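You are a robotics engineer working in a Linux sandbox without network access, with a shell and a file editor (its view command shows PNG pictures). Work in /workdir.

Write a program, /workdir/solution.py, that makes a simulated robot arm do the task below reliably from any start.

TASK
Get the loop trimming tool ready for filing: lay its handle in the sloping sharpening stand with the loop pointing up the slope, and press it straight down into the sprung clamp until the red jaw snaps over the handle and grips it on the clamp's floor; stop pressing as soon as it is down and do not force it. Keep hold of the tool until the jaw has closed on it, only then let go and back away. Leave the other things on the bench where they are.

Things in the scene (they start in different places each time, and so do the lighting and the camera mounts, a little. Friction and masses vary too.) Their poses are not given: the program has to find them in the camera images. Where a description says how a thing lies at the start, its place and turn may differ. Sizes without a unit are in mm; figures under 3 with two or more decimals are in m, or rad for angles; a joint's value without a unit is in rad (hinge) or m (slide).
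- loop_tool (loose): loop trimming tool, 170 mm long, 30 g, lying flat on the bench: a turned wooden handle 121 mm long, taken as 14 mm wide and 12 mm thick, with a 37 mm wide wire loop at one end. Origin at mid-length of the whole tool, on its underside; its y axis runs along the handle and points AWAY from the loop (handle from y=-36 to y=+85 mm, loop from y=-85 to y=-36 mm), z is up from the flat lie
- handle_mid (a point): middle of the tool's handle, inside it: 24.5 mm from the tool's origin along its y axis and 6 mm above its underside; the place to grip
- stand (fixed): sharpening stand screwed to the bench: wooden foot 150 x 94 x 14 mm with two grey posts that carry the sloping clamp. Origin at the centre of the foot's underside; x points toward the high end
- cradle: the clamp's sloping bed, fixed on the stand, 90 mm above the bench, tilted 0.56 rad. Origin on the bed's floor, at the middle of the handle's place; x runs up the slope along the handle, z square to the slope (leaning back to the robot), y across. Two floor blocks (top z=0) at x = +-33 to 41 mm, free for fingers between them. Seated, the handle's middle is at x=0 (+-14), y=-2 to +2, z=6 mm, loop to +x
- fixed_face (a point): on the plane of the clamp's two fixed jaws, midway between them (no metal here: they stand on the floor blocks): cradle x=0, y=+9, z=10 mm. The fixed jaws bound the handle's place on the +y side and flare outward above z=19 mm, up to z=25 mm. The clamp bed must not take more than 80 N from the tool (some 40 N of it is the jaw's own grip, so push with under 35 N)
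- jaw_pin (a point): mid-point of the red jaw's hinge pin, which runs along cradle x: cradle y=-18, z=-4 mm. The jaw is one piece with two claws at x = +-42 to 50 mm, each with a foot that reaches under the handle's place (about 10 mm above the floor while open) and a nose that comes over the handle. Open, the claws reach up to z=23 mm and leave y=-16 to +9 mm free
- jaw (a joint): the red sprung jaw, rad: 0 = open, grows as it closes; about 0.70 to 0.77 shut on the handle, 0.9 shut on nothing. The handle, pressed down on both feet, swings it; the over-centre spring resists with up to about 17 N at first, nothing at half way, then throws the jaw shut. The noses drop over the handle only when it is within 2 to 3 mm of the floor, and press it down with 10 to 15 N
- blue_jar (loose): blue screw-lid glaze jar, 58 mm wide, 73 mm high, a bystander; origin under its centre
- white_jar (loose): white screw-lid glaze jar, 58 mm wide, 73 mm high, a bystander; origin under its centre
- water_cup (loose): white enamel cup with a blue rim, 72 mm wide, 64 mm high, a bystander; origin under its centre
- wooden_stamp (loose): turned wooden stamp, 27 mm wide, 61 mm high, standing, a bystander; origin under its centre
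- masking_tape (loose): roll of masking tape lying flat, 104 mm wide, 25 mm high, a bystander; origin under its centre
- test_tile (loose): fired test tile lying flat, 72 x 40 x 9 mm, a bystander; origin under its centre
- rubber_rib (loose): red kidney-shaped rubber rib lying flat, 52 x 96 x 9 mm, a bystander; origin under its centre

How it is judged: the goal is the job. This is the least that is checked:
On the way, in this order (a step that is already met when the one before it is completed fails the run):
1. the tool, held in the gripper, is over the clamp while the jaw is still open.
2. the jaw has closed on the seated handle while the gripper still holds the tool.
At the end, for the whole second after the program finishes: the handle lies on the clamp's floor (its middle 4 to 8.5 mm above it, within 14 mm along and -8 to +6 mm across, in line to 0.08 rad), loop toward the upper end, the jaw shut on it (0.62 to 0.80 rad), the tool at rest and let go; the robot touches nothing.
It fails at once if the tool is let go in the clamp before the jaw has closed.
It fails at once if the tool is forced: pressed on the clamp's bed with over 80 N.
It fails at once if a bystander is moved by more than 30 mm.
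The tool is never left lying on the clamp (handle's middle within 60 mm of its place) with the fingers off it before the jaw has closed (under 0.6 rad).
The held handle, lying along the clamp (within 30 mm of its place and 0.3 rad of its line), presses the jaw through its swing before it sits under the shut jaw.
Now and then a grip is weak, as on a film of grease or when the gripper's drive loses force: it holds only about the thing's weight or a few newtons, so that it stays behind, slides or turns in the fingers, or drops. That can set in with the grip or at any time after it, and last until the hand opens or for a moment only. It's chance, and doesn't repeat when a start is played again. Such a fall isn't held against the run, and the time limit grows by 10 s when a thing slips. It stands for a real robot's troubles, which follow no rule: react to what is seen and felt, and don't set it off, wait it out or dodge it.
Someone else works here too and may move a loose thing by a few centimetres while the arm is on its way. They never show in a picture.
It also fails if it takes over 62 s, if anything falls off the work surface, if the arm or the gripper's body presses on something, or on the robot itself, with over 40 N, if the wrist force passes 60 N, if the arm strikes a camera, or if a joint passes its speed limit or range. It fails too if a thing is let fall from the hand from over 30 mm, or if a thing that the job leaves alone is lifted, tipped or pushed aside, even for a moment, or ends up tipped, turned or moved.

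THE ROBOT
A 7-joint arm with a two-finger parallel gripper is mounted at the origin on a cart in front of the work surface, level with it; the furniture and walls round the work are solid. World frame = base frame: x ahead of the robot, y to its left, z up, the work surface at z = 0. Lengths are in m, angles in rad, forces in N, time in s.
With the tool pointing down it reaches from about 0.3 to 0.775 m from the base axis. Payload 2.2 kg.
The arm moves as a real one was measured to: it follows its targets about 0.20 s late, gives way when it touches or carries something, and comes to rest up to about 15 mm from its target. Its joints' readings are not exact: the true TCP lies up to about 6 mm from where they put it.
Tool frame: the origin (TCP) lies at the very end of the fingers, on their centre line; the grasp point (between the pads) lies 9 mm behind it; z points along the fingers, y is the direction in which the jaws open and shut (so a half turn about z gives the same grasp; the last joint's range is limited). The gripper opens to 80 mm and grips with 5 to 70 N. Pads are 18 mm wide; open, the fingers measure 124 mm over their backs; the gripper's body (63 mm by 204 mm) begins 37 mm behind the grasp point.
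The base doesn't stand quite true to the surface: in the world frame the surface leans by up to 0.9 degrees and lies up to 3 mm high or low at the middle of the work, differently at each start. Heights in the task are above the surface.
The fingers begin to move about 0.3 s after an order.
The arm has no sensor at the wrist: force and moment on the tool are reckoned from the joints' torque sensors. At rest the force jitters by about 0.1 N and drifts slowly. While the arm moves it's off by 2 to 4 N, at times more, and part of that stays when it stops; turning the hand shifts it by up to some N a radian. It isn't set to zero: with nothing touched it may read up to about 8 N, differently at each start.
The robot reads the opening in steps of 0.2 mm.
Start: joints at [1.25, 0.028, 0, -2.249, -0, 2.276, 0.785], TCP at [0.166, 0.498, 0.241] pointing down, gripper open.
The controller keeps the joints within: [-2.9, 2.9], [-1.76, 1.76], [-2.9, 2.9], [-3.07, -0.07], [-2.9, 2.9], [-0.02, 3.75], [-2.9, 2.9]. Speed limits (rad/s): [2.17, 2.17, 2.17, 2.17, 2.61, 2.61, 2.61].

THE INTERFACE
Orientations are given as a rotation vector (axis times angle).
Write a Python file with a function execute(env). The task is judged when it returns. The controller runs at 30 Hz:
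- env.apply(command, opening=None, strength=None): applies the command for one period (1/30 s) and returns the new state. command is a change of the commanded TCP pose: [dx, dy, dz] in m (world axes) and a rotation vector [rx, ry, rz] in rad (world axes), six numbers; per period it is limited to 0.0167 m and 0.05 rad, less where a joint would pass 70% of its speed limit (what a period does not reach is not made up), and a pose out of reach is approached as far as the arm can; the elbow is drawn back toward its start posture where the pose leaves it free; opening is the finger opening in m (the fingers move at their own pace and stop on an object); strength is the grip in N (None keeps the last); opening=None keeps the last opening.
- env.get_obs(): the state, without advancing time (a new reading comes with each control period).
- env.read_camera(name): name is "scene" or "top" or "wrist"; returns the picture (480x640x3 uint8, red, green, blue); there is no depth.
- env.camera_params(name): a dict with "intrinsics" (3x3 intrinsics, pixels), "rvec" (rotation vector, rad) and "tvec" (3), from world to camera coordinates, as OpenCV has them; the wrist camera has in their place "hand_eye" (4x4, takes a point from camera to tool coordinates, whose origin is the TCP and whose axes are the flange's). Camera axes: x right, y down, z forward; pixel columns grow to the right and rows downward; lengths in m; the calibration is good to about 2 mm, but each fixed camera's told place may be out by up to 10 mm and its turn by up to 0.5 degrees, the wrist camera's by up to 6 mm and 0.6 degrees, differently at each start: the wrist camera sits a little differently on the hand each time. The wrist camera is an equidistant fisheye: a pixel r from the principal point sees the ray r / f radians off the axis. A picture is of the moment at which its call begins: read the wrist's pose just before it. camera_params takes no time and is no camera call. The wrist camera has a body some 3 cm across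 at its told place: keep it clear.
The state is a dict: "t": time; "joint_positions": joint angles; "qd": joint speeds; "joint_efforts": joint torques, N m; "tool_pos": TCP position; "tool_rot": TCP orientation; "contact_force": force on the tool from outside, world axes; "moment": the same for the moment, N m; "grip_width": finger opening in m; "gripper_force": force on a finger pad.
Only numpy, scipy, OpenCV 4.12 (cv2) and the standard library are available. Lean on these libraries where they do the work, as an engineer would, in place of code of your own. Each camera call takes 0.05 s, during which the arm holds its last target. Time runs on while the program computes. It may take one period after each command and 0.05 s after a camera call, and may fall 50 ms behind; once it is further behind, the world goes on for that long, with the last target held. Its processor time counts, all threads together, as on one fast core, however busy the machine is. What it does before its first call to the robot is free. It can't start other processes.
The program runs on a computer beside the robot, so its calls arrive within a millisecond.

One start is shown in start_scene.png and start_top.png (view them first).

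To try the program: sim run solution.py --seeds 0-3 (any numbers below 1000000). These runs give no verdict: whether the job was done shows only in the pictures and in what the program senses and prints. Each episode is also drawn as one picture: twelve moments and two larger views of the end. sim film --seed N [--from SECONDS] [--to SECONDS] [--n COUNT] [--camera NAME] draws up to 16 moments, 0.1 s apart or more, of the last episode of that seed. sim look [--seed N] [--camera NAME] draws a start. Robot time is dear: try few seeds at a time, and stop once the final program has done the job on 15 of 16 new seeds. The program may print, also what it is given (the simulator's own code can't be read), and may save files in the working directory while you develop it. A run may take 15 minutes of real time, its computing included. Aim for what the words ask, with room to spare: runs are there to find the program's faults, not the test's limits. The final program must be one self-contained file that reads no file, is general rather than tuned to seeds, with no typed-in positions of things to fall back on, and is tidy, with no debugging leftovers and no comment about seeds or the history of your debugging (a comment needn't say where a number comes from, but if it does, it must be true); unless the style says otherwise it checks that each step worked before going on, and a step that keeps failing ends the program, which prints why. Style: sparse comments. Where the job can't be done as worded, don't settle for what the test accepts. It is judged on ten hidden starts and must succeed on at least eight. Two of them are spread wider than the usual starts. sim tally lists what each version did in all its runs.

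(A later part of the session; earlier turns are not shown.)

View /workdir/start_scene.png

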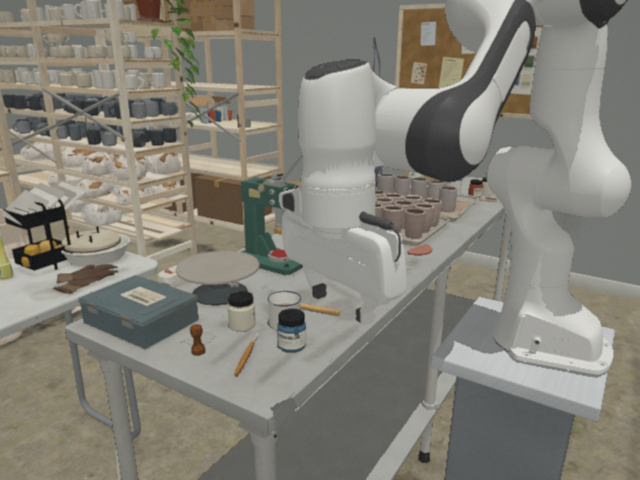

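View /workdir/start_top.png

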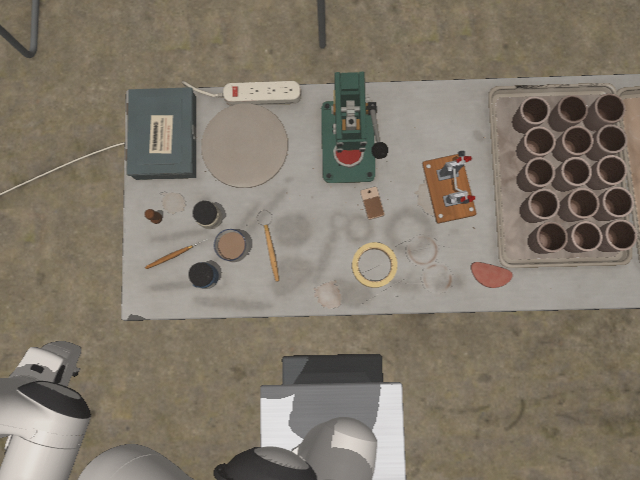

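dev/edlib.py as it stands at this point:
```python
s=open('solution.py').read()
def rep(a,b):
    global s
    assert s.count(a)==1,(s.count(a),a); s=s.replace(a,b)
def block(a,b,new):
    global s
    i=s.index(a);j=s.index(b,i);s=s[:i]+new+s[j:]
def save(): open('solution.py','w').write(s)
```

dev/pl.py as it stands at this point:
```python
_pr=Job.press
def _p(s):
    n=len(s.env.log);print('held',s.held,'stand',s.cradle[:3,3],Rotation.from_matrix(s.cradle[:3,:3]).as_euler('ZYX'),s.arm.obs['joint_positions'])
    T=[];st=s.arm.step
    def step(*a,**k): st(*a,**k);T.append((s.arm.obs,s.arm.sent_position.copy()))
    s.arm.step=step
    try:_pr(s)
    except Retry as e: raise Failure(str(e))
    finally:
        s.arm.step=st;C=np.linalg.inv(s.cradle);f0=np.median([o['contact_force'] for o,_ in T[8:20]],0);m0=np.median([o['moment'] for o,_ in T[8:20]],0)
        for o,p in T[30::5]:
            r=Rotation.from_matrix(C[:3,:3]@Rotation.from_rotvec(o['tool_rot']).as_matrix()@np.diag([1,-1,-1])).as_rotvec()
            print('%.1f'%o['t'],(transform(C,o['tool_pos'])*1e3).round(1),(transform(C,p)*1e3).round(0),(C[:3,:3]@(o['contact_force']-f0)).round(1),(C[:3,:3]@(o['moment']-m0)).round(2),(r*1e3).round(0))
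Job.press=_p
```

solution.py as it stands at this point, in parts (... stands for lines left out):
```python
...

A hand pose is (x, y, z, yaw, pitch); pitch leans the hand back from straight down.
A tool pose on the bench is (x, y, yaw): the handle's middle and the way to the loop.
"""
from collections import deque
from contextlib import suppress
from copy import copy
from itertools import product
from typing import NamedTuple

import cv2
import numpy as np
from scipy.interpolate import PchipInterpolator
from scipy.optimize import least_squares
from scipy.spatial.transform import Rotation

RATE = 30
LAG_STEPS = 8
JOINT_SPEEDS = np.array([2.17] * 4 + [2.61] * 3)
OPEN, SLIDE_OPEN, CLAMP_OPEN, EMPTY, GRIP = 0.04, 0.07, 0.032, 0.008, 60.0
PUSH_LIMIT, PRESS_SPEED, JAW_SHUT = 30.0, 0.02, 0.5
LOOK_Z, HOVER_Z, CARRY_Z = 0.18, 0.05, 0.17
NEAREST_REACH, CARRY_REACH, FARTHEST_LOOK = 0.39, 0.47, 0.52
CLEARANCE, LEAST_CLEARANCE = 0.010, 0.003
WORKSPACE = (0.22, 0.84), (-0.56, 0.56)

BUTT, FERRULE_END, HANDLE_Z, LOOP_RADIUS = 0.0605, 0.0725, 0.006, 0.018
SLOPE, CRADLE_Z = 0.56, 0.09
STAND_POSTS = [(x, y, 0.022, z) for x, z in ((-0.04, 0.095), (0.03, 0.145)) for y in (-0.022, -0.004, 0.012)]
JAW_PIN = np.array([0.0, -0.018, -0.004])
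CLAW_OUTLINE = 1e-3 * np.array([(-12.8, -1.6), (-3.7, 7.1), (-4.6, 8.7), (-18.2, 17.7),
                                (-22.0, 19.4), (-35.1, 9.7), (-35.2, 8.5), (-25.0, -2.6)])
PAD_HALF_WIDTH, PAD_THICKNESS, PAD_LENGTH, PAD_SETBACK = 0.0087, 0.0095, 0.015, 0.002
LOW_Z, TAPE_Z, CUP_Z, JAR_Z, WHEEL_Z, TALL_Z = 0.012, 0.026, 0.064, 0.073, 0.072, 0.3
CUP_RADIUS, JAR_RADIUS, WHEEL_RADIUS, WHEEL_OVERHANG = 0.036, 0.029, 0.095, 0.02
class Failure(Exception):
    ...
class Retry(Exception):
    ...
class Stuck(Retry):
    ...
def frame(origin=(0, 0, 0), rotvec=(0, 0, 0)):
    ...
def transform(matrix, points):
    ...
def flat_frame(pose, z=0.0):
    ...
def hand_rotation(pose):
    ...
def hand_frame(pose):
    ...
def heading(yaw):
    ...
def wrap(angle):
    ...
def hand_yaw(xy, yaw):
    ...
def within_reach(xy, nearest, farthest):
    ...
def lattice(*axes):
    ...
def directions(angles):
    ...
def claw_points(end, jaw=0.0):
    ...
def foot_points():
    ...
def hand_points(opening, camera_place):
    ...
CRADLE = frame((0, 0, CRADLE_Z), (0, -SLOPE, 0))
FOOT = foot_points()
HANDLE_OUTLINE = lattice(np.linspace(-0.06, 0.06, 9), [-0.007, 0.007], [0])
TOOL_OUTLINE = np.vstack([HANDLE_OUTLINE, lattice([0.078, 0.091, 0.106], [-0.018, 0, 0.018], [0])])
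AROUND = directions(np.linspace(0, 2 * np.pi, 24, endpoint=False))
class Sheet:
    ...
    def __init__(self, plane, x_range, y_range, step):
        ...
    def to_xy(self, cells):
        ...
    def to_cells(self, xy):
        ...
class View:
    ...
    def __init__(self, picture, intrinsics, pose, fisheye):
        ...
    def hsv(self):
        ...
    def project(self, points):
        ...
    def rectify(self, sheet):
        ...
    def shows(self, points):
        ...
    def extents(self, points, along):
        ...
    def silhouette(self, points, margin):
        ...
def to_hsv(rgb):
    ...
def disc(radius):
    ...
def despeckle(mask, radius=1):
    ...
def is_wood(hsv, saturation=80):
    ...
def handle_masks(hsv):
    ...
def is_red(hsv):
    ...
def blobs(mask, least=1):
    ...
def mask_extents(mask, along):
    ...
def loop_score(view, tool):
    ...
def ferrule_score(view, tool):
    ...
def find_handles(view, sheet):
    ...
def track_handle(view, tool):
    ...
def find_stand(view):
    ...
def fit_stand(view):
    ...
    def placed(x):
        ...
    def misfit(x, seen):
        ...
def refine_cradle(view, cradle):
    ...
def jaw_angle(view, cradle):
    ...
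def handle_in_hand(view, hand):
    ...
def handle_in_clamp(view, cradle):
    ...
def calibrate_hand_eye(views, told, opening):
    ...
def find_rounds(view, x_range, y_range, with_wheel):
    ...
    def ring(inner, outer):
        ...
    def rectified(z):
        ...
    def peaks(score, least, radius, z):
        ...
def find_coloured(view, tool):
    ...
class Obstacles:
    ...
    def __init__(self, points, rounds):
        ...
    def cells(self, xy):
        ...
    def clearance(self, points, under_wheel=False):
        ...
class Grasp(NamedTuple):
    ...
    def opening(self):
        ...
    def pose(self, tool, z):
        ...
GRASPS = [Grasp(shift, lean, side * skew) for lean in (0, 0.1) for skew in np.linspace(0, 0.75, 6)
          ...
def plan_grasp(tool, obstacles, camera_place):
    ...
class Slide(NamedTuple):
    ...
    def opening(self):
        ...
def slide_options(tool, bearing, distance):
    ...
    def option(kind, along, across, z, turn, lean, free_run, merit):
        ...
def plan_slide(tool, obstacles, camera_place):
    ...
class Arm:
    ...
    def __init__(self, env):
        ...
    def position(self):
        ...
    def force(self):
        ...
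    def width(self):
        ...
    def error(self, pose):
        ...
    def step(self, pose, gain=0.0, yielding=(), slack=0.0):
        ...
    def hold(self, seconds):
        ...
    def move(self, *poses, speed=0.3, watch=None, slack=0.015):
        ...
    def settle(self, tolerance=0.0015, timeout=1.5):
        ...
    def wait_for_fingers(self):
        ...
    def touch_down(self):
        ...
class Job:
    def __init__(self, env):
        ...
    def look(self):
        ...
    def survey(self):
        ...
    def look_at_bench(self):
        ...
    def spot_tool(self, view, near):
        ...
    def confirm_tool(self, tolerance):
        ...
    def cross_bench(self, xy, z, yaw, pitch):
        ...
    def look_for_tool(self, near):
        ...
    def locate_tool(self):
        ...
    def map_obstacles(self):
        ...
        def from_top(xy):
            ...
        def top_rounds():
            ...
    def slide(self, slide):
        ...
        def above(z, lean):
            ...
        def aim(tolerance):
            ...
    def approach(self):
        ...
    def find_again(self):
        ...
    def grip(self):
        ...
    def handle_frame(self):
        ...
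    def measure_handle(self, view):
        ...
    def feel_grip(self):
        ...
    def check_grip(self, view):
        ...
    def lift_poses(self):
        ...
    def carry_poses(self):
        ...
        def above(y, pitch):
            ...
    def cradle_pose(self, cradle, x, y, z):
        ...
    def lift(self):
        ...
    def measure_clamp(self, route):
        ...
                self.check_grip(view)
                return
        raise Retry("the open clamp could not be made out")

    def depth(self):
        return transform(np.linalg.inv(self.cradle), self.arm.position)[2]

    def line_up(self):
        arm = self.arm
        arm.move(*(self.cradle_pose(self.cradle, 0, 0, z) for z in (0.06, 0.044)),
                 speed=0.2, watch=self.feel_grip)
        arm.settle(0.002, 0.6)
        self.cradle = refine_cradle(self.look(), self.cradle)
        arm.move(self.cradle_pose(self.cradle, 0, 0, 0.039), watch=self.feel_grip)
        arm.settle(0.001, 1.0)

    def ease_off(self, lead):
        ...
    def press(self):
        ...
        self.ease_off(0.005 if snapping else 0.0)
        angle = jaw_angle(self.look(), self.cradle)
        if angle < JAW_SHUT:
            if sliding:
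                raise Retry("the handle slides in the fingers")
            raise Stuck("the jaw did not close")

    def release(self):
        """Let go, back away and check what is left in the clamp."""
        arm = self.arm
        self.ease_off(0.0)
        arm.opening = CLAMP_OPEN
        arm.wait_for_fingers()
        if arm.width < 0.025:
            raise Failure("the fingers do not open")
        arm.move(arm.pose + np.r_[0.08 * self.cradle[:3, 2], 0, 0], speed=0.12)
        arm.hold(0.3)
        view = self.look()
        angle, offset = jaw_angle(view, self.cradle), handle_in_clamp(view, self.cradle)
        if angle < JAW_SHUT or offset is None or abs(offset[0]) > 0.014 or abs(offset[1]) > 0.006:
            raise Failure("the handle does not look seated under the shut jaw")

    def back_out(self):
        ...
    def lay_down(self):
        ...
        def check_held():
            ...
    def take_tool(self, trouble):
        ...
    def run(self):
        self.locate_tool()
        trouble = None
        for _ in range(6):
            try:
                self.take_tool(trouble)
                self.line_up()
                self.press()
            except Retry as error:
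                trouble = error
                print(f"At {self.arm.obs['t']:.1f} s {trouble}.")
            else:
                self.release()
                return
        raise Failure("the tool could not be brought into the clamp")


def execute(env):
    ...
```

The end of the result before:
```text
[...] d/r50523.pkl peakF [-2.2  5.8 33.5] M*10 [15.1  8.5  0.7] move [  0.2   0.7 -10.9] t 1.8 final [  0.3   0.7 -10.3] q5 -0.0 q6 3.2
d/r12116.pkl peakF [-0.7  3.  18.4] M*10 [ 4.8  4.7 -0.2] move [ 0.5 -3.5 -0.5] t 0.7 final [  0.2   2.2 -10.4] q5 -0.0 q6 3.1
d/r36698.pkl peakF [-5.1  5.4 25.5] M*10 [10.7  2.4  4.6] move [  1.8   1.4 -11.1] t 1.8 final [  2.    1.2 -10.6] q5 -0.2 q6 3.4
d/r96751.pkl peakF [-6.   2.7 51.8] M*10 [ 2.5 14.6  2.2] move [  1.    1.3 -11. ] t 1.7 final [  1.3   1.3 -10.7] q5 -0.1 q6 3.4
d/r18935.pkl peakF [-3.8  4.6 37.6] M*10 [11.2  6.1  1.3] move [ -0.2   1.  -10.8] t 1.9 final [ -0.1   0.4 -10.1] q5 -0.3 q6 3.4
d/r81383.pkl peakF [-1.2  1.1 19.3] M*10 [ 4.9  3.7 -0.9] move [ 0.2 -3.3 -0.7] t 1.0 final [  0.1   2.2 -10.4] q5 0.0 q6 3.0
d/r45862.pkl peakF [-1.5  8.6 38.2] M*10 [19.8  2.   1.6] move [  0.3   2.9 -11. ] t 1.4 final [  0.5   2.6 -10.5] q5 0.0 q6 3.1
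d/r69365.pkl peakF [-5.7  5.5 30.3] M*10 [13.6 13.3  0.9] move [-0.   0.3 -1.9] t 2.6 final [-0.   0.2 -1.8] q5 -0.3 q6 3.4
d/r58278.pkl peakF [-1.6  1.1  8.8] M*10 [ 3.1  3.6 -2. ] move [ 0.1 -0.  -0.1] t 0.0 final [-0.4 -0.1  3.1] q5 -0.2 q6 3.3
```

```bash
cd /workdir && cp solution.py dev/sol_v2.py && cat > dev/ed20.py <<'E'
from edlib import *
rep('PUSH_LIMIT, PRESS_SPEED, JAW_SHUT = 30.0, 0.02, 0.5','PUSH_LIMIT, PRESS_SPEED, PLAY, JAW_SHUT = 30.0, 0.02, 0.002, 0.5')
block('    def line_up(self):','    def release(self):','''    def line_up(self, play):
        """Aim off the fixed jaws: the feet drag the handle toward them, and it wedges if it touches early."""
        arm = self.arm
        arm.move(*(self.cradle_pose(self.cradle, 0, -play, z) for z in (0.06, 0.044)),
                 speed=0.2, watch=self.feel_grip)
        arm.settle(0.002, 0.6)
        self.cradle = refine_cradle(self.look(), self.cradle)
        arm.move(self.cradle_pose(self.cradle, 0, -play, 0.039), watch=self.feel_grip)
        arm.settle(0.001, 1.0)

    def ease_off(self, lead):
        """Bring the target back to the hand but for a small lead downward, which bounds the push."""
        arm = self.arm
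        goal = np.r_[arm.position - lead * self.cradle[:3, 2], arm.pose[3:]]
        for pose in np.linspace(arm.pose, goal, 4)[1:]:
            arm.step(pose)
        arm.hold(0.35)

    def press(self):
        """Lower the handle onto the claws' feet and press until the jaw snaps."""
        arm, normal = self.arm, self.cradle[:3, 2]
        unloaded = deque([arm.force @ normal], 12)
        peak, feet_depth, free_offset = 0.0, None, arm.offset.copy()
        for _ in range(8 * RATE):
            self.feel_grip()
            depth, push = self.depth(), arm.force @ normal - np.median(unloaded)
            if depth > 0.026:
                unloaded.append(arm.force @ normal)
            peak = max(peak, push)
            if peak < 5:
                free_offset = arm.offset.copy()
            if feet_depth is None and push > 12:
                feet_depth = depth
            travel = 0.0 if feet_depth is None else feet_depth - depth
            snapping = travel > 0.004 and push < peak / 2
            sliding = feet_depth is None and depth < 0.005
            if snapping or sliding or travel > 0.008 or push > PUSH_LIMIT:
                break
            speed = PRESS_SPEED * np.interp(push, (6, 22), (1, 0.35))
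            arm.step(arm.pose - np.r_[normal, 0, 0] * speed / RATE, 0.11 if peak > 3 else 0.08, [normal])
        arm.offset = free_offset
        self.ease_off(0.005 if snapping else 0.0)
        if jaw_angle(self.look(), self.cradle) < JAW_SHUT:
            if sliding:
                raise Retry("the handle slides in the fingers")
            raise Stuck("the jaw did not close")

''')
rep('                self.line_up()\n','                self.line_up(2 * PLAY if isinstance(trouble, Stuck) else PLAY)\n')
save()
E
PYTHONPATH=dev python3 dev/ed20.py; sed -i 's/T\[30::5\]/T[45::4]/; s/    except Retry as e: raise Failure(str(e))/    except Stuck as e: raise Failure(str(e))/' dev/pl.py; cat solution.py dev/wrap.py dev/pl.py > dev/run.py; sim run dev/run.py --seeds 408,412 | cut -c1-200
```

```text
seed 408: ran (25.4 s, 0.08 s of it while the program computed)
  peaks (forces smoothed over 0.04 s; joint_speed as a share of its limit): {'wrist_N': 25.83, 'joint_speed': 0.7}; upsets: ['loop_tool was moved 26 mm at 1.5 s']
  printed:
        track_handle [-0.0025 -0.0046  0.0054]
        track_handle [-0.0005 -0.0002  0.0045]
    held [ 0.0757 -0.0003  0.0128  0.0101] stand [ 0.489  -0.2807  0.0915] [-0.2126 -0.5812 -0.0138] [-1.2781  0.3898  0.624  -2.5646 -0.2376  3.404   0.501 ]
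        jaw_angle 0.7250000000000001
    18.6 [-3.3 -2.1 18.1] [ -7. -32.  11.] [-1.7  0.2  0. ] [ 0.01  0.11 -0.02] [16. -0. -3.]
    18.7 [-3.2 -1.9 15.5] [ -7. -32.   8.] [-1.9 -0.2 -0.7] [-0.01  0.1  -0.  ] [16. -1. -3.]
    18.9 [-3.1 -1.8 12.9] [ -7. -33.   6.] [-1.3 -0.3 -0.3] [-0.01  0.07  0.02] [16. -1. -2.]
    19.0 [-3.  -1.8 10.3] [ -7. -33.   3.] [-2.5 -0.4  2.9] [0.04 0.33 0.  ] [16. -1. -1.]
    19.1 [-2.9 -1.8  9.6] [ -7. -33.   0.] [-3.1  0.7  9.3] [ 0.26  0.66 -0.05] [14. -2.  1.]
    19.3 [-2.9 -1.9  9.4] [ -7. -33.  -2.] [-3.6  1.5 14.4] [ 0.39  0.89 -0.04] [12. -4.  3.]
    19.4 [-2.9 -2.1  9.2] [ -7. -33.  -3.] [-4.3  1.6 17.9] [ 0.5   1.02 -0.03] [10. -5.  5.]
    19.5 [-2.9 -2.1  9.2] [ -8. -33.  -5.] [-3.8  2.1 18.2] [ 0.54  0.96 -0.06] [ 9. -5.  6.]
    19.7 [-2.9 -2.1  9.2] [ -8. -33.  -6.] [-3.3  1.9 18.8] [ 0.52  0.89 -0.05] [ 9. -5.  6.]
    19.8 [-2.9 -2.2  9.2] [ -8. -33.  -8.] [-3.2  1.8 18.9] [ 0.52  0.88 -0.03] [ 9. -5.  5.]
    19.9 [-2.9 -2.1  9.2] [ -8. -34.  -9.] [-3.2  1.7 18.9] [ 0.51  0.87 -0.01] [ 9. -5.  4.]
    20.1 [-2.9 -2.2  9.2] [ -8. -34. -10.] [-3.2  1.7 18.5] [ 0.51  0.86 -0.  ] [ 9. -5.  3.]
    20.2 [-2.9 -2.2  9.2] [ -8. -34. -12.] [-3.6  1.8 18.4] [0.53 0.89 0.01] [ 9. -5.  2.]
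    20.3 [-2.9 -2.3  9.2] [ -8. -34. -13.] [-3.7  2.  18. ] [ 0.51  0.91 -0.  ] [ 9. -5.  1.]
    20.5 [-2.9 -2.2  9.1] [ -9. -34. -15.] [-3.8  2.  19.1] [ 0.56  0.96 -0.01] [ 9. -5.  1.]
    20.6 [-2.9 -2.2  9.1] [ -9. -34. -16.] [-3.8  2.3 20.2] [0.62 0.98 0.  ] [ 9. -5.  1.]
    20.7 [-2.8 -2.3  8.9] [ -9. -34. -17.] [-3.8  2.5 21. ] [ 0.66  0.97 -0.02] [ 9. -4.  0.]
    20.9 [-2.6 -2.3  7.9] [ -9. -34. -18.] [-3.5  2.1 18.5] [ 0.65  0.81 -0.02] [11. -2. -0.]
    21.0 [-2.3 -1.7  4.8] [-10. -34. -20.] [-2.1  1.2 11.3] [ 0.45  0.51 -0.01] [15.  1. -2.]
    21.1 [-2.2 -1.3 -1.1] [ -6. -32.   1.] [-2.   5.4 20.9] [1.32 0.68 0.19] [22.  2. -8.]
    21.3 [-2.  -1.3 -0.9] [ -6. -32.   1.] [-2.   0.4  5.6] [0.14 0.79 0.04] [19. -2. -6.]
    21.4 [-2.  -1.2 -0.9] [ -6. -32.   1.] [-1.9  0.4  6.1] [0.14 0.76 0.03] [19. -2. -6.]
        jaw_angle 0.7000000000000001
        handle_in_clamp (0.0030000000000000027, -0.0004501133786848063)
    Done: the jaw is shut on the handle.
    log 69365 [ 0.0815 -0.0141 -0.0921]
seed 412: ran (25.3 s, 0.08 s of it while the program computed)
  peaks (forces smoothed over 0.04 s; joint_speed as a share of its limit): {'wrist_N': 25.26, 'joint_speed': 0.69}
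  printed:
        track_handle [-0.0005 -0.0046 -0.0025]
        track_handle [-0.0005 -0.      0.0007]
    held [0.0648 0.0004 0.0122 0.01  ] stand [ 0.5322 -0.2779  0.0905] [-0.2019 -0.58   -0.0078] [-1.1036  0.4314  0.5459 -2.4282 -0.1365  3.3349  0.473 ]
        jaw_angle 0.7250000000000001
    18.4 [ 7.8 -1.5 18.1] [ 16. -41.   5.] [-0.5  0.9  0.3] [ 0.07  0.08 -0.04] [ 9. -0. -4.]
    18.6 [ 7.9 -1.4 15.5] [ 16. -41.   2.] [-0.8  0.9  0.5] [ 0.    0.09 -0.1 ] [ 9. -0. -4.]
    18.7 [ 7.9 -1.3 12.8] [ 15. -41.  -1.] [-1.1  1.5  1.3] [-0.09  0.09 -0.13] [ 9. -0. -3.]
    18.8 [ 8.  -1.3 10.5] [ 15. -41.  -3.] [0.1 1.8 6. ] [-0.04  0.16  0.08] [ 8. -0. -3.]
    19.0 [ 8.1 -1.6 10.2] [ 15. -41.  -6.] [-0.7  1.7 10.9] [-0.09  0.37  0.01] [ 6. -2. -1.]
    19.1 [ 8.2 -1.8 10. ] [ 15. -41.  -8.] [-0.8  1.9 13.6] [0.02 0.48 0.02] [ 4. -3.  0.]
    19.2 [ 8.3 -1.9  9.9] [ 15. -41.  -9.] [-1.3  2.1 16. ] [0.06 0.57 0.  ] [ 3. -4.  1.]
    19.4 [ 8.3 -2.   9.9] [ 15. -41. -11.] [-1.4  1.9 17. ] [ 0.02  0.6  -0.01] [ 3. -4.  2.]
    19.5 [ 8.4 -2.2  9.9] [ 14. -41. -12.] [-1.4  2.1 16.5] [0.04 0.59 0.01] [ 2. -4.  2.]
    19.6 [ 8.4 -2.3  9.9] [ 14. -40. -14.] [-1.1  2.1 16.4] [0.03 0.59 0.03] [ 2. -4.  2.]
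    19.8 [ 8.5 -2.3  9.9] [ 14. -40. -15.] [-1.3  2.2 16.2] [0.04 0.6  0.04] [ 2. -4.  2.]
    19.9 [ 8.4 -2.3  9.8] [ 13. -40. -17.] [-1.2  2.1 17.4] [0.06 0.6  0.06] [ 2. -4.  1.]
    20.0 [ 8.4 -2.3  9.8] [ 13. -39. -18.] [-1.3  2.2 18.6] [0.07 0.63 0.05] [ 2. -4.  1.]
    20.2 [ 8.4 -2.3  9.7] [ 13. -39. -19.] [-1.2  2.2 19.8] [0.09 0.63 0.06] [ 2. -4.  1.]
    20.3 [ 8.4 -2.3  9.7] [ 13. -39. -20.] [-1.2  2.6 20.7] [0.12 0.67 0.09] [ 2. -4.  1.]
    20.4 [ 8.4 -2.3  9.7] [ 12. -39. -21.] [-1.2  2.8 21.6] [0.18 0.65 0.08] [ 2. -4.  1.]
    20.6 [ 8.4 -2.1  9.5] [ 12. -38. -22.] [-1.   3.  21.7] [0.27 0.62 0.08] [ 3. -4.  1.]
    20.7 [ 8.5 -1.7  8.8] [ 12. -38. -23.] [-0.8  3.5 20.4] [0.36 0.56 0.04] [ 4. -4.  1.]
    20.8 [ 8.7 -1.   6.7] [ 11. -38. -25.] [ 0.5  2.4 16. ] [0.15 0.25 0.02] [ 7. -3.  0.]
    21.0 [8.4 0.2 1.1] [ 16. -41. -19.] [0.7 0.7 4.5] [-0.1   0.04 -0.06] [14.  0. -4.]
    21.1 [ 8.6  0.4 -0.5] [ 16. -40.  -6.] [-2.7  1.3  9.6] [ 0.14  0.78 -0.04] [13. -2. -3.]
    21.2 [ 8.7  0.4 -0.5] [ 16. -40.  -6.] [-2.1  1.5  7.2] [ 0.19  0.65 -0.03] [13. -2. -3.]
    21.4 [ 8.6  0.4 -0.5] [ 16. -40.  -6.] [-2.   1.5  7.3] [ 0.2   0.64 -0.03] [13. -1. -3.]
        jaw_angle 0.7000000000000001
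        handle_in_clamp (0.0025000000000000022, -0.0006397146254458969)
    Done: the jaw is shut on the handle.
    log 58278 [ 0.0815 -0.0141 -0.0921]
seed 408 drawn, picture: /workdir/pics/film_78_408.png
seed 412 drawn, picture: /workdir/pics/film_78_412.png
2 run
```

```bash
cd /workdir && cat > dev/ed21.py <<'E'
from edlib import *
rep('from itertools import product','from itertools import cycle, product')
rep('''        trouble = None
        for _ in range(6):''','''        plays = cycle((PLAY, 2 * PLAY, 0.0))
        trouble, play = None, next(plays)
        for _ in range(6):''')
rep('self.line_up(2 * PLAY if isinstance(trouble, Stuck) else PLAY)','self.line_up(play)')
rep('''                trouble = error
''','''                trouble = error
                if isinstance(trouble, Stuck):
                    play = next(plays)
''')
save()
E
PYTHONPATH=dev python3 dev/ed21.py; cat solution.py dev/wrap.py dev/pl.py > dev/run.py; sim run dev/run.py --seeds 44 | cut -c1-130;  md5sum solution.py; sim run solution.py --seeds 500-503 | grep -v drawn
```

```text
seed 44: ran (34.63 s, 0.08 s of it while the program computed)
  peaks (forces smoothed over 0.04 s; joint_speed as a share of its limit): {'wrist_N': 21.63, 'joint_speed': 0.7}
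  printed:
        track_handle [-0.0015  0.0006  0.0019]
        track_handle [ 0.0005  0.0008 -0.0005]
    At 8.8 s the grip has gone weak.
        track_handle [ 0.0005 -0.0012  0.0051]
        track_handle [-0.0005  0.0006 -0.0015]
    held [ 0.0795 -0.0002  0.0128  0.0101] stand [ 0.4535 -0.1868  0.0965] [ 0.2317 -0.5757 -0.0568] [-1.8495  0.4801  1.154  -2.7
        jaw_angle 0.7250000000000001
    28.9 [-6.4 -1.8 16.3] [-52. -98.  24.] [-1.7 -0.2 -0.8] [-0.1   0.03  0.21] [ 59.  -1. -11.]
    29.1 [-6.4 -1.8 13.7] [-53. -98.  21.] [-0.6  0.3 -1.3] [-0.15  0.04  0.09] [59. -2. -9.]
    29.2 [-6.5 -1.9 11.1] [-53. -98.  18.] [-0.9  2.1  6.3] [0.23 0.29 0.06] [58. -3. -6.]
    29.3 [-6.3 -3.1 10.7] [-53. -98.  16.] [-1.2  1.9 14.8] [0.62 0.35 0.07] [52. -8. -4.]
    29.5 [-6.3 -4.  10.5] [-53. -98.  15.] [-1.6  2.7 20. ] [0.83 0.4  0.13] [ 47. -11.  -2.]
    29.6 [-6.3 -4.3 10.4] [-54. -97.  14.] [-1.5  2.8 20.6] [0.78 0.35 0.13] [ 44. -10.   1.]
    29.7 [-6.4 -4.  10.2] [-54. -96.  12.] [-1.5  2.1 19. ] [0.57 0.26 0.15] [43. -8.  4.]
    29.9 [-6.3 -3.5  9.7] [-54. -95.  11.] [-1.3  1.6 17.2] [0.53 0.23 0.12] [44. -7.  6.]
    30.0 [-6.3 -2.6  8.8] [-55. -95.   9.] [-1.2  2.1 14.3] [0.44 0.2  0.14] [45. -5.  6.]
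    30.1 [-6.3 -1.5  7.5] [-55. -95.   8.] [-0.6  2.8 10.5] [0.37 0.11 0.12] [48. -2.  7.]
    30.3 [-6.3 -0.1  4.8] [-52. -97.  13.] [-0.6  1.9  4.4] [0.16 0.04 0.13] [55.  4.  6.]
    30.4 [-6.1  0.9  2.5] [-52. -97.  17.] [-1.5  2.9 -2.7] [0.2  0.05 0.37] [59.  3.  2.]
    30.5 [-6.   2.2  1.6] [-52. -97.  17.] [-2.3  1.4 -1.5] [-0.1   0.16  0.36] [63.  1.  1.]
        jaw_angle 0.6000000000000001
        handle_in_clamp (0.0015000000000000013, 0.0007511848341232236)
    Done: the jaw is shut on the handle.
    log 5985 [ 0.0815 -0.0141 -0.0921]
seed 44 drawn, picture: /workdir/pics/film_79_44.png
1 run
ed301a9af75c62f12fa55ae0753acae1  solution.py
seed 500: ran (30.26 s, 0.09 s of it while the program computed)
  peaks (forces smoothed over 0.04 s; joint_speed as a share of its limit): {'wrist_N': 20.77, 'joint_speed': 0.68}; upsets: ['loop_tool was moved 22 mm at 2.0 s']
  printed:
    At 7.4 s the grip has gone weak.
    Done: the jaw is shut on the handle.
seed 501: ran (25.35 s, 0.1 s of it while the program computed)
  peaks (forces smoothed over 0.04 s; joint_speed as a share of its limit): {'wrist_N': 25.23, 'joint_speed': 0.69}
  printed:
    Done: the jaw is shut on the handle.
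seed 502: ran (23.56 s, 0.11 s of it while the program computed)
  peaks (forces smoothed over 0.04 s; joint_speed as a share of its limit): {'wrist_N': 18.56, 'joint_speed': 0.68}; upsets: ['loop_tool was moved 20 mm at 1.6 s']
  printed:
    Done: the jaw is shut on the handle.
seed 503: ran (24.19 s, 0.11 s of it while the program computed)
  peaks (forces smoothed over 0.04 s; joint_speed as a share of its limit): {'wrist_N': 23.53, 'joint_speed': 0.69}
  printed:
    Done: the jaw is shut on the handle.
4 run
```

```bash
cd /workdir && for s in 504-507 508-511; do sim run solution.py --seeds $s | grep -v drawn; done
```

```text
seed 504: ran (24.57 s, 0.09 s of it while the program computed)
  peaks (forces smoothed over 0.04 s; joint_speed as a share of its limit): {'wrist_N': 19.39, 'joint_speed': 0.69}
  printed:
    Done: the jaw is shut on the handle.
seed 505: ran (24.65 s, 0.1 s of it while the program computed)
  peaks (forces smoothed over 0.04 s; joint_speed as a share of its limit): {'wrist_N': 19.68, 'joint_speed': 0.69}
  printed:
    Done: the jaw is shut on the handle.
seed 506: ran (29.35 s, 0.08 s of it while the program computed)
  peaks (forces smoothed over 0.04 s; joint_speed as a share of its limit): {'wrist_N': 21.45, 'joint_speed': 0.7}; upsets: ['loop_tool was moved 34 mm at 1.8 s']
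  printed:
    At 7.5 s the grip has gone weak.
    Done: the jaw is shut on the handle.
seed 507: ran (25.05 s, 0.1 s of it while the program computed)
  peaks (forces smoothed over 0.04 s; joint_speed as a share of its limit): {'wrist_N': 20.43, 'joint_speed': 0.69}
  printed:
    Done: the jaw is shut on the handle.
4 run
seed 508: ran (25.71 s, 0.09 s of it while the program computed)
  peaks (forces smoothed over 0.04 s; joint_speed as a share of its limit): {'wrist_N': 20.6, 'joint_speed': 0.68}; upsets: ['loop_tool was moved 34 mm at 2.0 s']
  printed:
    Done: the jaw is shut on the handle.
seed 509: ran (24.82 s, 0.11 s of it while the program computed)
  peaks (forces smoothed over 0.04 s; joint_speed as a share of its limit): {'wrist_N': 20.36, 'joint_speed': 0.69}
  printed:
    Done: the jaw is shut on the handle.
seed 510: ran (24.96 s, 0.11 s of it while the program computed)
  peaks (forces smoothed over 0.04 s; joint_speed as a share of its limit): {'wrist_N': 24.26, 'joint_speed': 0.68}
  printed:
    Done: the jaw is shut on the handle.
seed 511: ran (24.71 s, 0.09 s of it while the program computed)
  peaks (forces smoothed over 0.04 s; joint_speed as a share of its limit): {'wrist_N': 26.68, 'joint_speed': 0.7}
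  printed:
    Done: the jaw is shut on the handle.
4 run
```

```bash
cd /workdir && sim run solution.py --seeds 512-515 | grep -v drawn; for s in $(seq 500 515); do p=$(sim look --seed $s --camera top | sed 's/picture: //'); cp $p d/start_$s.png; done
python3 - <<'E'
import cv2,glob,numpy as np
A=[];B=[]
for s in range(500,516):
    F=cv2.imread(sorted(glob.glob(f'/workdir/pics/film_*_{s}.png'))[-1]);w=F[675:,:600];t=F[675:,600:]
    a=cv2.resize(w[80:360,250:400],None,fx=1.25,fy=1.25);cv2.putText(a,str(s),(2,18),0,.6,(0,255,255),2);A.append(a)
    S=cv2.resize(cv2.imread(f'/workdir/d/start_{s}.png'),(600,450),interpolation=cv2.INTER_AREA)
    g=lambda I:cv2.cvtColor(I,cv2.COLOR_BGR2GRAY)[150:320,110:490]
    b=np.dstack([g(t),g(t),g(S)]);cv2.putText(b,str(s),(2,15),0,.5,(0,255,255),2);B.append(b)
cv2.imwrite('/workdir/m.png',np.vstack([np.hstack(A[:8]),np.hstack(A[8:])]))
cv2.imwrite('/workdir/m2.png',np.vstack([np.hstack(B[i:i+4]) for i in range(0,16,4)]))
E
```

View /workdir/m.png

View /workdir/m2.png

```text
seed 512: ran (25.15 s, 0.1 s of it while the program computed)
  peaks (forces smoothed over 0.04 s; joint_speed as a share of its limit): {'wrist_N': 21.23, 'joint_speed': 0.7}
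  printed:
    Done: the jaw is shut on the handle.
seed 513: ran (39.01 s, 0.26 s of it while the program computed)
  peaks (forces smoothed over 0.04 s; joint_speed as a share of its limit): {'wrist_N': 21.38, 'joint_speed': 0.68}; upsets: ['loop_tool was moved 31 mm at 1.5 s']
  printed:
    Done: the jaw is shut on the handle.
seed 514: ran (30.55 s, 0.08 s of it while the program computed)
  peaks (forces smoothed over 0.04 s; joint_speed as a share of its limit): {'wrist_N': 20.79, 'joint_speed': 0.68}
  printed:
    At 7.7 s the grip has gone weak.
    Done: the jaw is shut on the handle.
seed 515: ran (25.06 s, 0.07 s of it while the program computed)
  peaks (forces smoothed over 0.04 s; joint_speed as a share of its limit): {'wrist_N': 20.36, 'joint_speed': 0.68}
  printed:
    Done: the jaw is shut on the handle.
4 run
```

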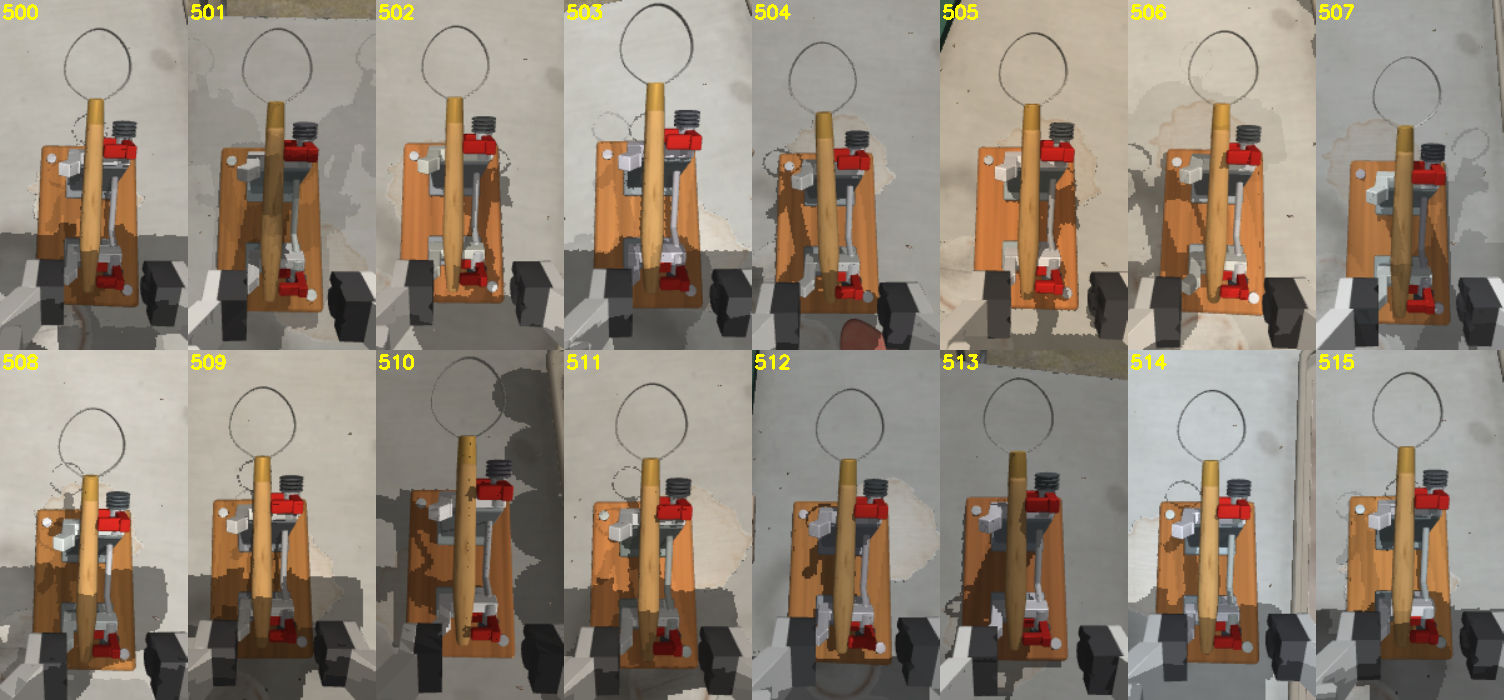

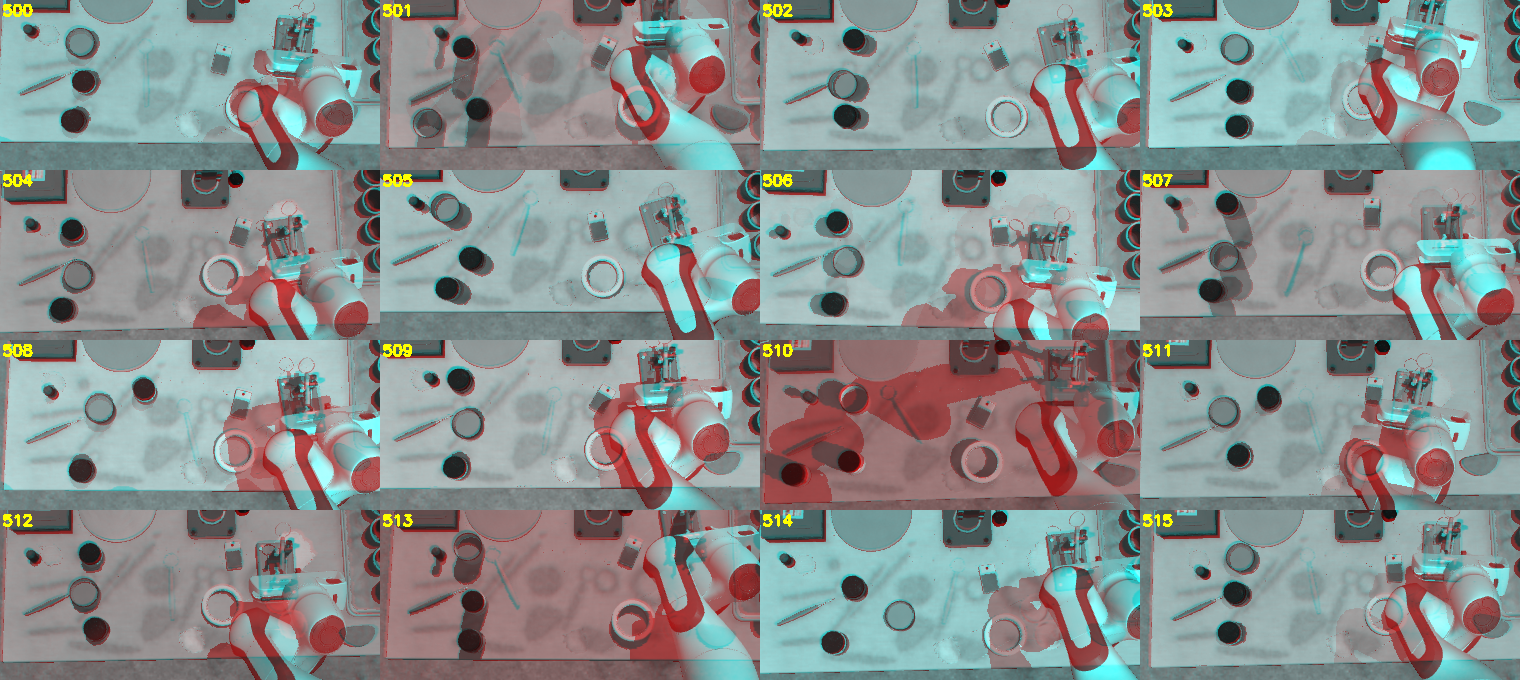

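```bash
cd /workdir && md5sum solution.py; grep -n -E "print|open\(|seed|#" solution.py; awk 'length>118' solution.py; sed -n '/    def take_tool/,$p' solution.py; sim tally | tail -12
```

```text
ed301a9af75c62f12fa55ae0753acae1  solution.py
51:# ---------------------------------------------------------------- geometry
131:# ---------------------------------------------------------------- vision
408:# ---------------------------------------------------------------- obstacles and planning
587:# ---------------------------------------------------------------- arm
690:# ---------------------------------------------------------------- the job
1123:                print(f"At {self.arm.obs['t']:.1f} s {trouble}.")
1134:        print(f"Stopped: {failure}.")
1136:        print("Done: the jaw is shut on the handle.")
    def take_tool(self, trouble):
        """Get the tool to the clamp in a sound grip, after whatever went wrong last."""
        route = ()
        if trouble is not None:
            self.back_out()
        if not isinstance(trouble, Stuck):
            if trouble is not None:
                self.lay_down()
            self.approach()
            self.grip()
            route = self.lift()
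        self.measure_clamp(route)

    def run(self):
        self.locate_tool()
        plays = cycle((PLAY, 2 * PLAY, 0.0))
        trouble, play = None, next(plays)
        for _ in range(6):
            try:
                self.take_tool(trouble)
                self.line_up(play)
                self.press()
            except Retry as error:
                trouble = error
                if isinstance(trouble, Stuck):
                    play = next(plays)
                print(f"At {self.arm.obs['t']:.1f} s {trouble}.")
            else:
                self.release()
                return
        raise Failure("the tool could not be brought into the clamp")


def execute(env):
    try:
        Job(env).run()
    except Failure as failure:
        print(f"Stopped: {failure}.")
    else:
        print("Done: the jaw is shut on the handle.")
version 19, solution.py: 8 runs, on seeds 200-207; peak wrist force 29 N, highest fall 0 mm, largest shift of a thing to be left alone 0 mm
version 20, dev/run.py: 2 runs, on seeds 206-207; peak wrist force 26 N, highest fall 0 mm, largest shift of a thing to be left alone 0 mm
version 21, dev/run.py: 2 runs, on seeds 76,206; peak wrist force 25 N, highest fall 0 mm, largest shift of a thing to be left alone 0 mm
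version 22, dev/run.py: 1 runs, on seeds 47; peak wrist force 22 N, highest fall 0 mm, largest shift of a thing to be left alone 0 mm
version 23, solution.py: 4 runs, on seeds 300-303; peak wrist force 26 N, highest fall 0 mm, largest shift of a thing to be left alone 0 mm
version 24, dev/run.py: 1 runs, on seeds 301; peak wrist force 20 N, highest fall 0 mm, largest shift of a thing to be left alone 0 mm
version 25, dev/run.py: 3 runs, on seeds 41,62,301; peak wrist force 20 N, highest fall 0 mm, largest shift of a thing to be left alone 0 mm
version 26, solution.py: 16 runs, on seeds 400-415; peak wrist force 33 N, highest fall 0 mm, largest shift of a thing to be left alone 0 mm
version 27, dev/run.py: 2 runs, on seeds 408,412; peak wrist force 32 N, highest fall 0 mm, largest shift of a thing to be left alone 0 mm
version 28, dev/run.py: 2 runs, on seeds 408,412; peak wrist force 26 N, highest fall 0 mm, largest shift of a thing to be left alone 0 mm
version 29, dev/run.py: 1 runs, on seeds 44; peak wrist force 22 N, highest fall 0 mm, largest shift of a thing to be left alone 0 mm
version 30, solution.py as it stands: 16 runs, on seeds 500-515; peak wrist force 27 N, highest fall 0 mm, largest shift of a thing to be left alone 0 mm
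```

```bash
cd /workdir && sim tally | head -20
```

```text
versions 1-18: 37 runs
version 19, solution.py: 8 runs, on seeds 200-207; peak wrist force 29 N, highest fall 0 mm, largest shift of a thing to be left alone 0 mm
version 20, dev/run.py: 2 runs, on seeds 206-207; peak wrist force 26 N, highest fall 0 mm, largest shift of a thing to be left alone 0 mm
version 21, dev/run.py: 2 runs, on seeds 76,206; peak wrist force 25 N, highest fall 0 mm, largest shift of a thing to be left alone 0 mm
version 22, dev/run.py: 1 runs, on seeds 47; peak wrist force 22 N, highest fall 0 mm, largest shift of a thing to be left alone 0 mm
version 23, solution.py: 4 runs, on seeds 300-303; peak wrist force 26 N, highest fall 0 mm, largest shift of a thing to be left alone 0 mm
version 24, dev/run.py: 1 runs, on seeds 301; peak wrist force 20 N, highest fall 0 mm, largest shift of a thing to be left alone 0 mm
version 25, dev/run.py: 3 runs, on seeds 41,62,301; peak wrist force 20 N, highest fall 0 mm, largest shift of a thing to be left alone 0 mm
version 26, solution.py: 16 runs, on seeds 400-415; peak wrist force 33 N, highest fall 0 mm, largest shift of a thing to be left alone 0 mm
version 27, dev/run.py: 2 runs, on seeds 408,412; peak wrist force 32 N, highest fall 0 mm, largest shift of a thing to be left alone 0 mm
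version 28, dev/run.py: 2 runs, on seeds 408,412; peak wrist force 26 N, highest fall 0 mm, largest shift of a thing to be left alone 0 mm
version 29, dev/run.py: 1 runs, on seeds 44; peak wrist force 22 N, highest fall 0 mm, largest shift of a thing to be left alone 0 mm
version 30, solution.py as it stands: 16 runs, on seeds 500-515; peak wrist force 27 N, highest fall 0 mm, largest shift of a thing to be left alone 0 mm
```

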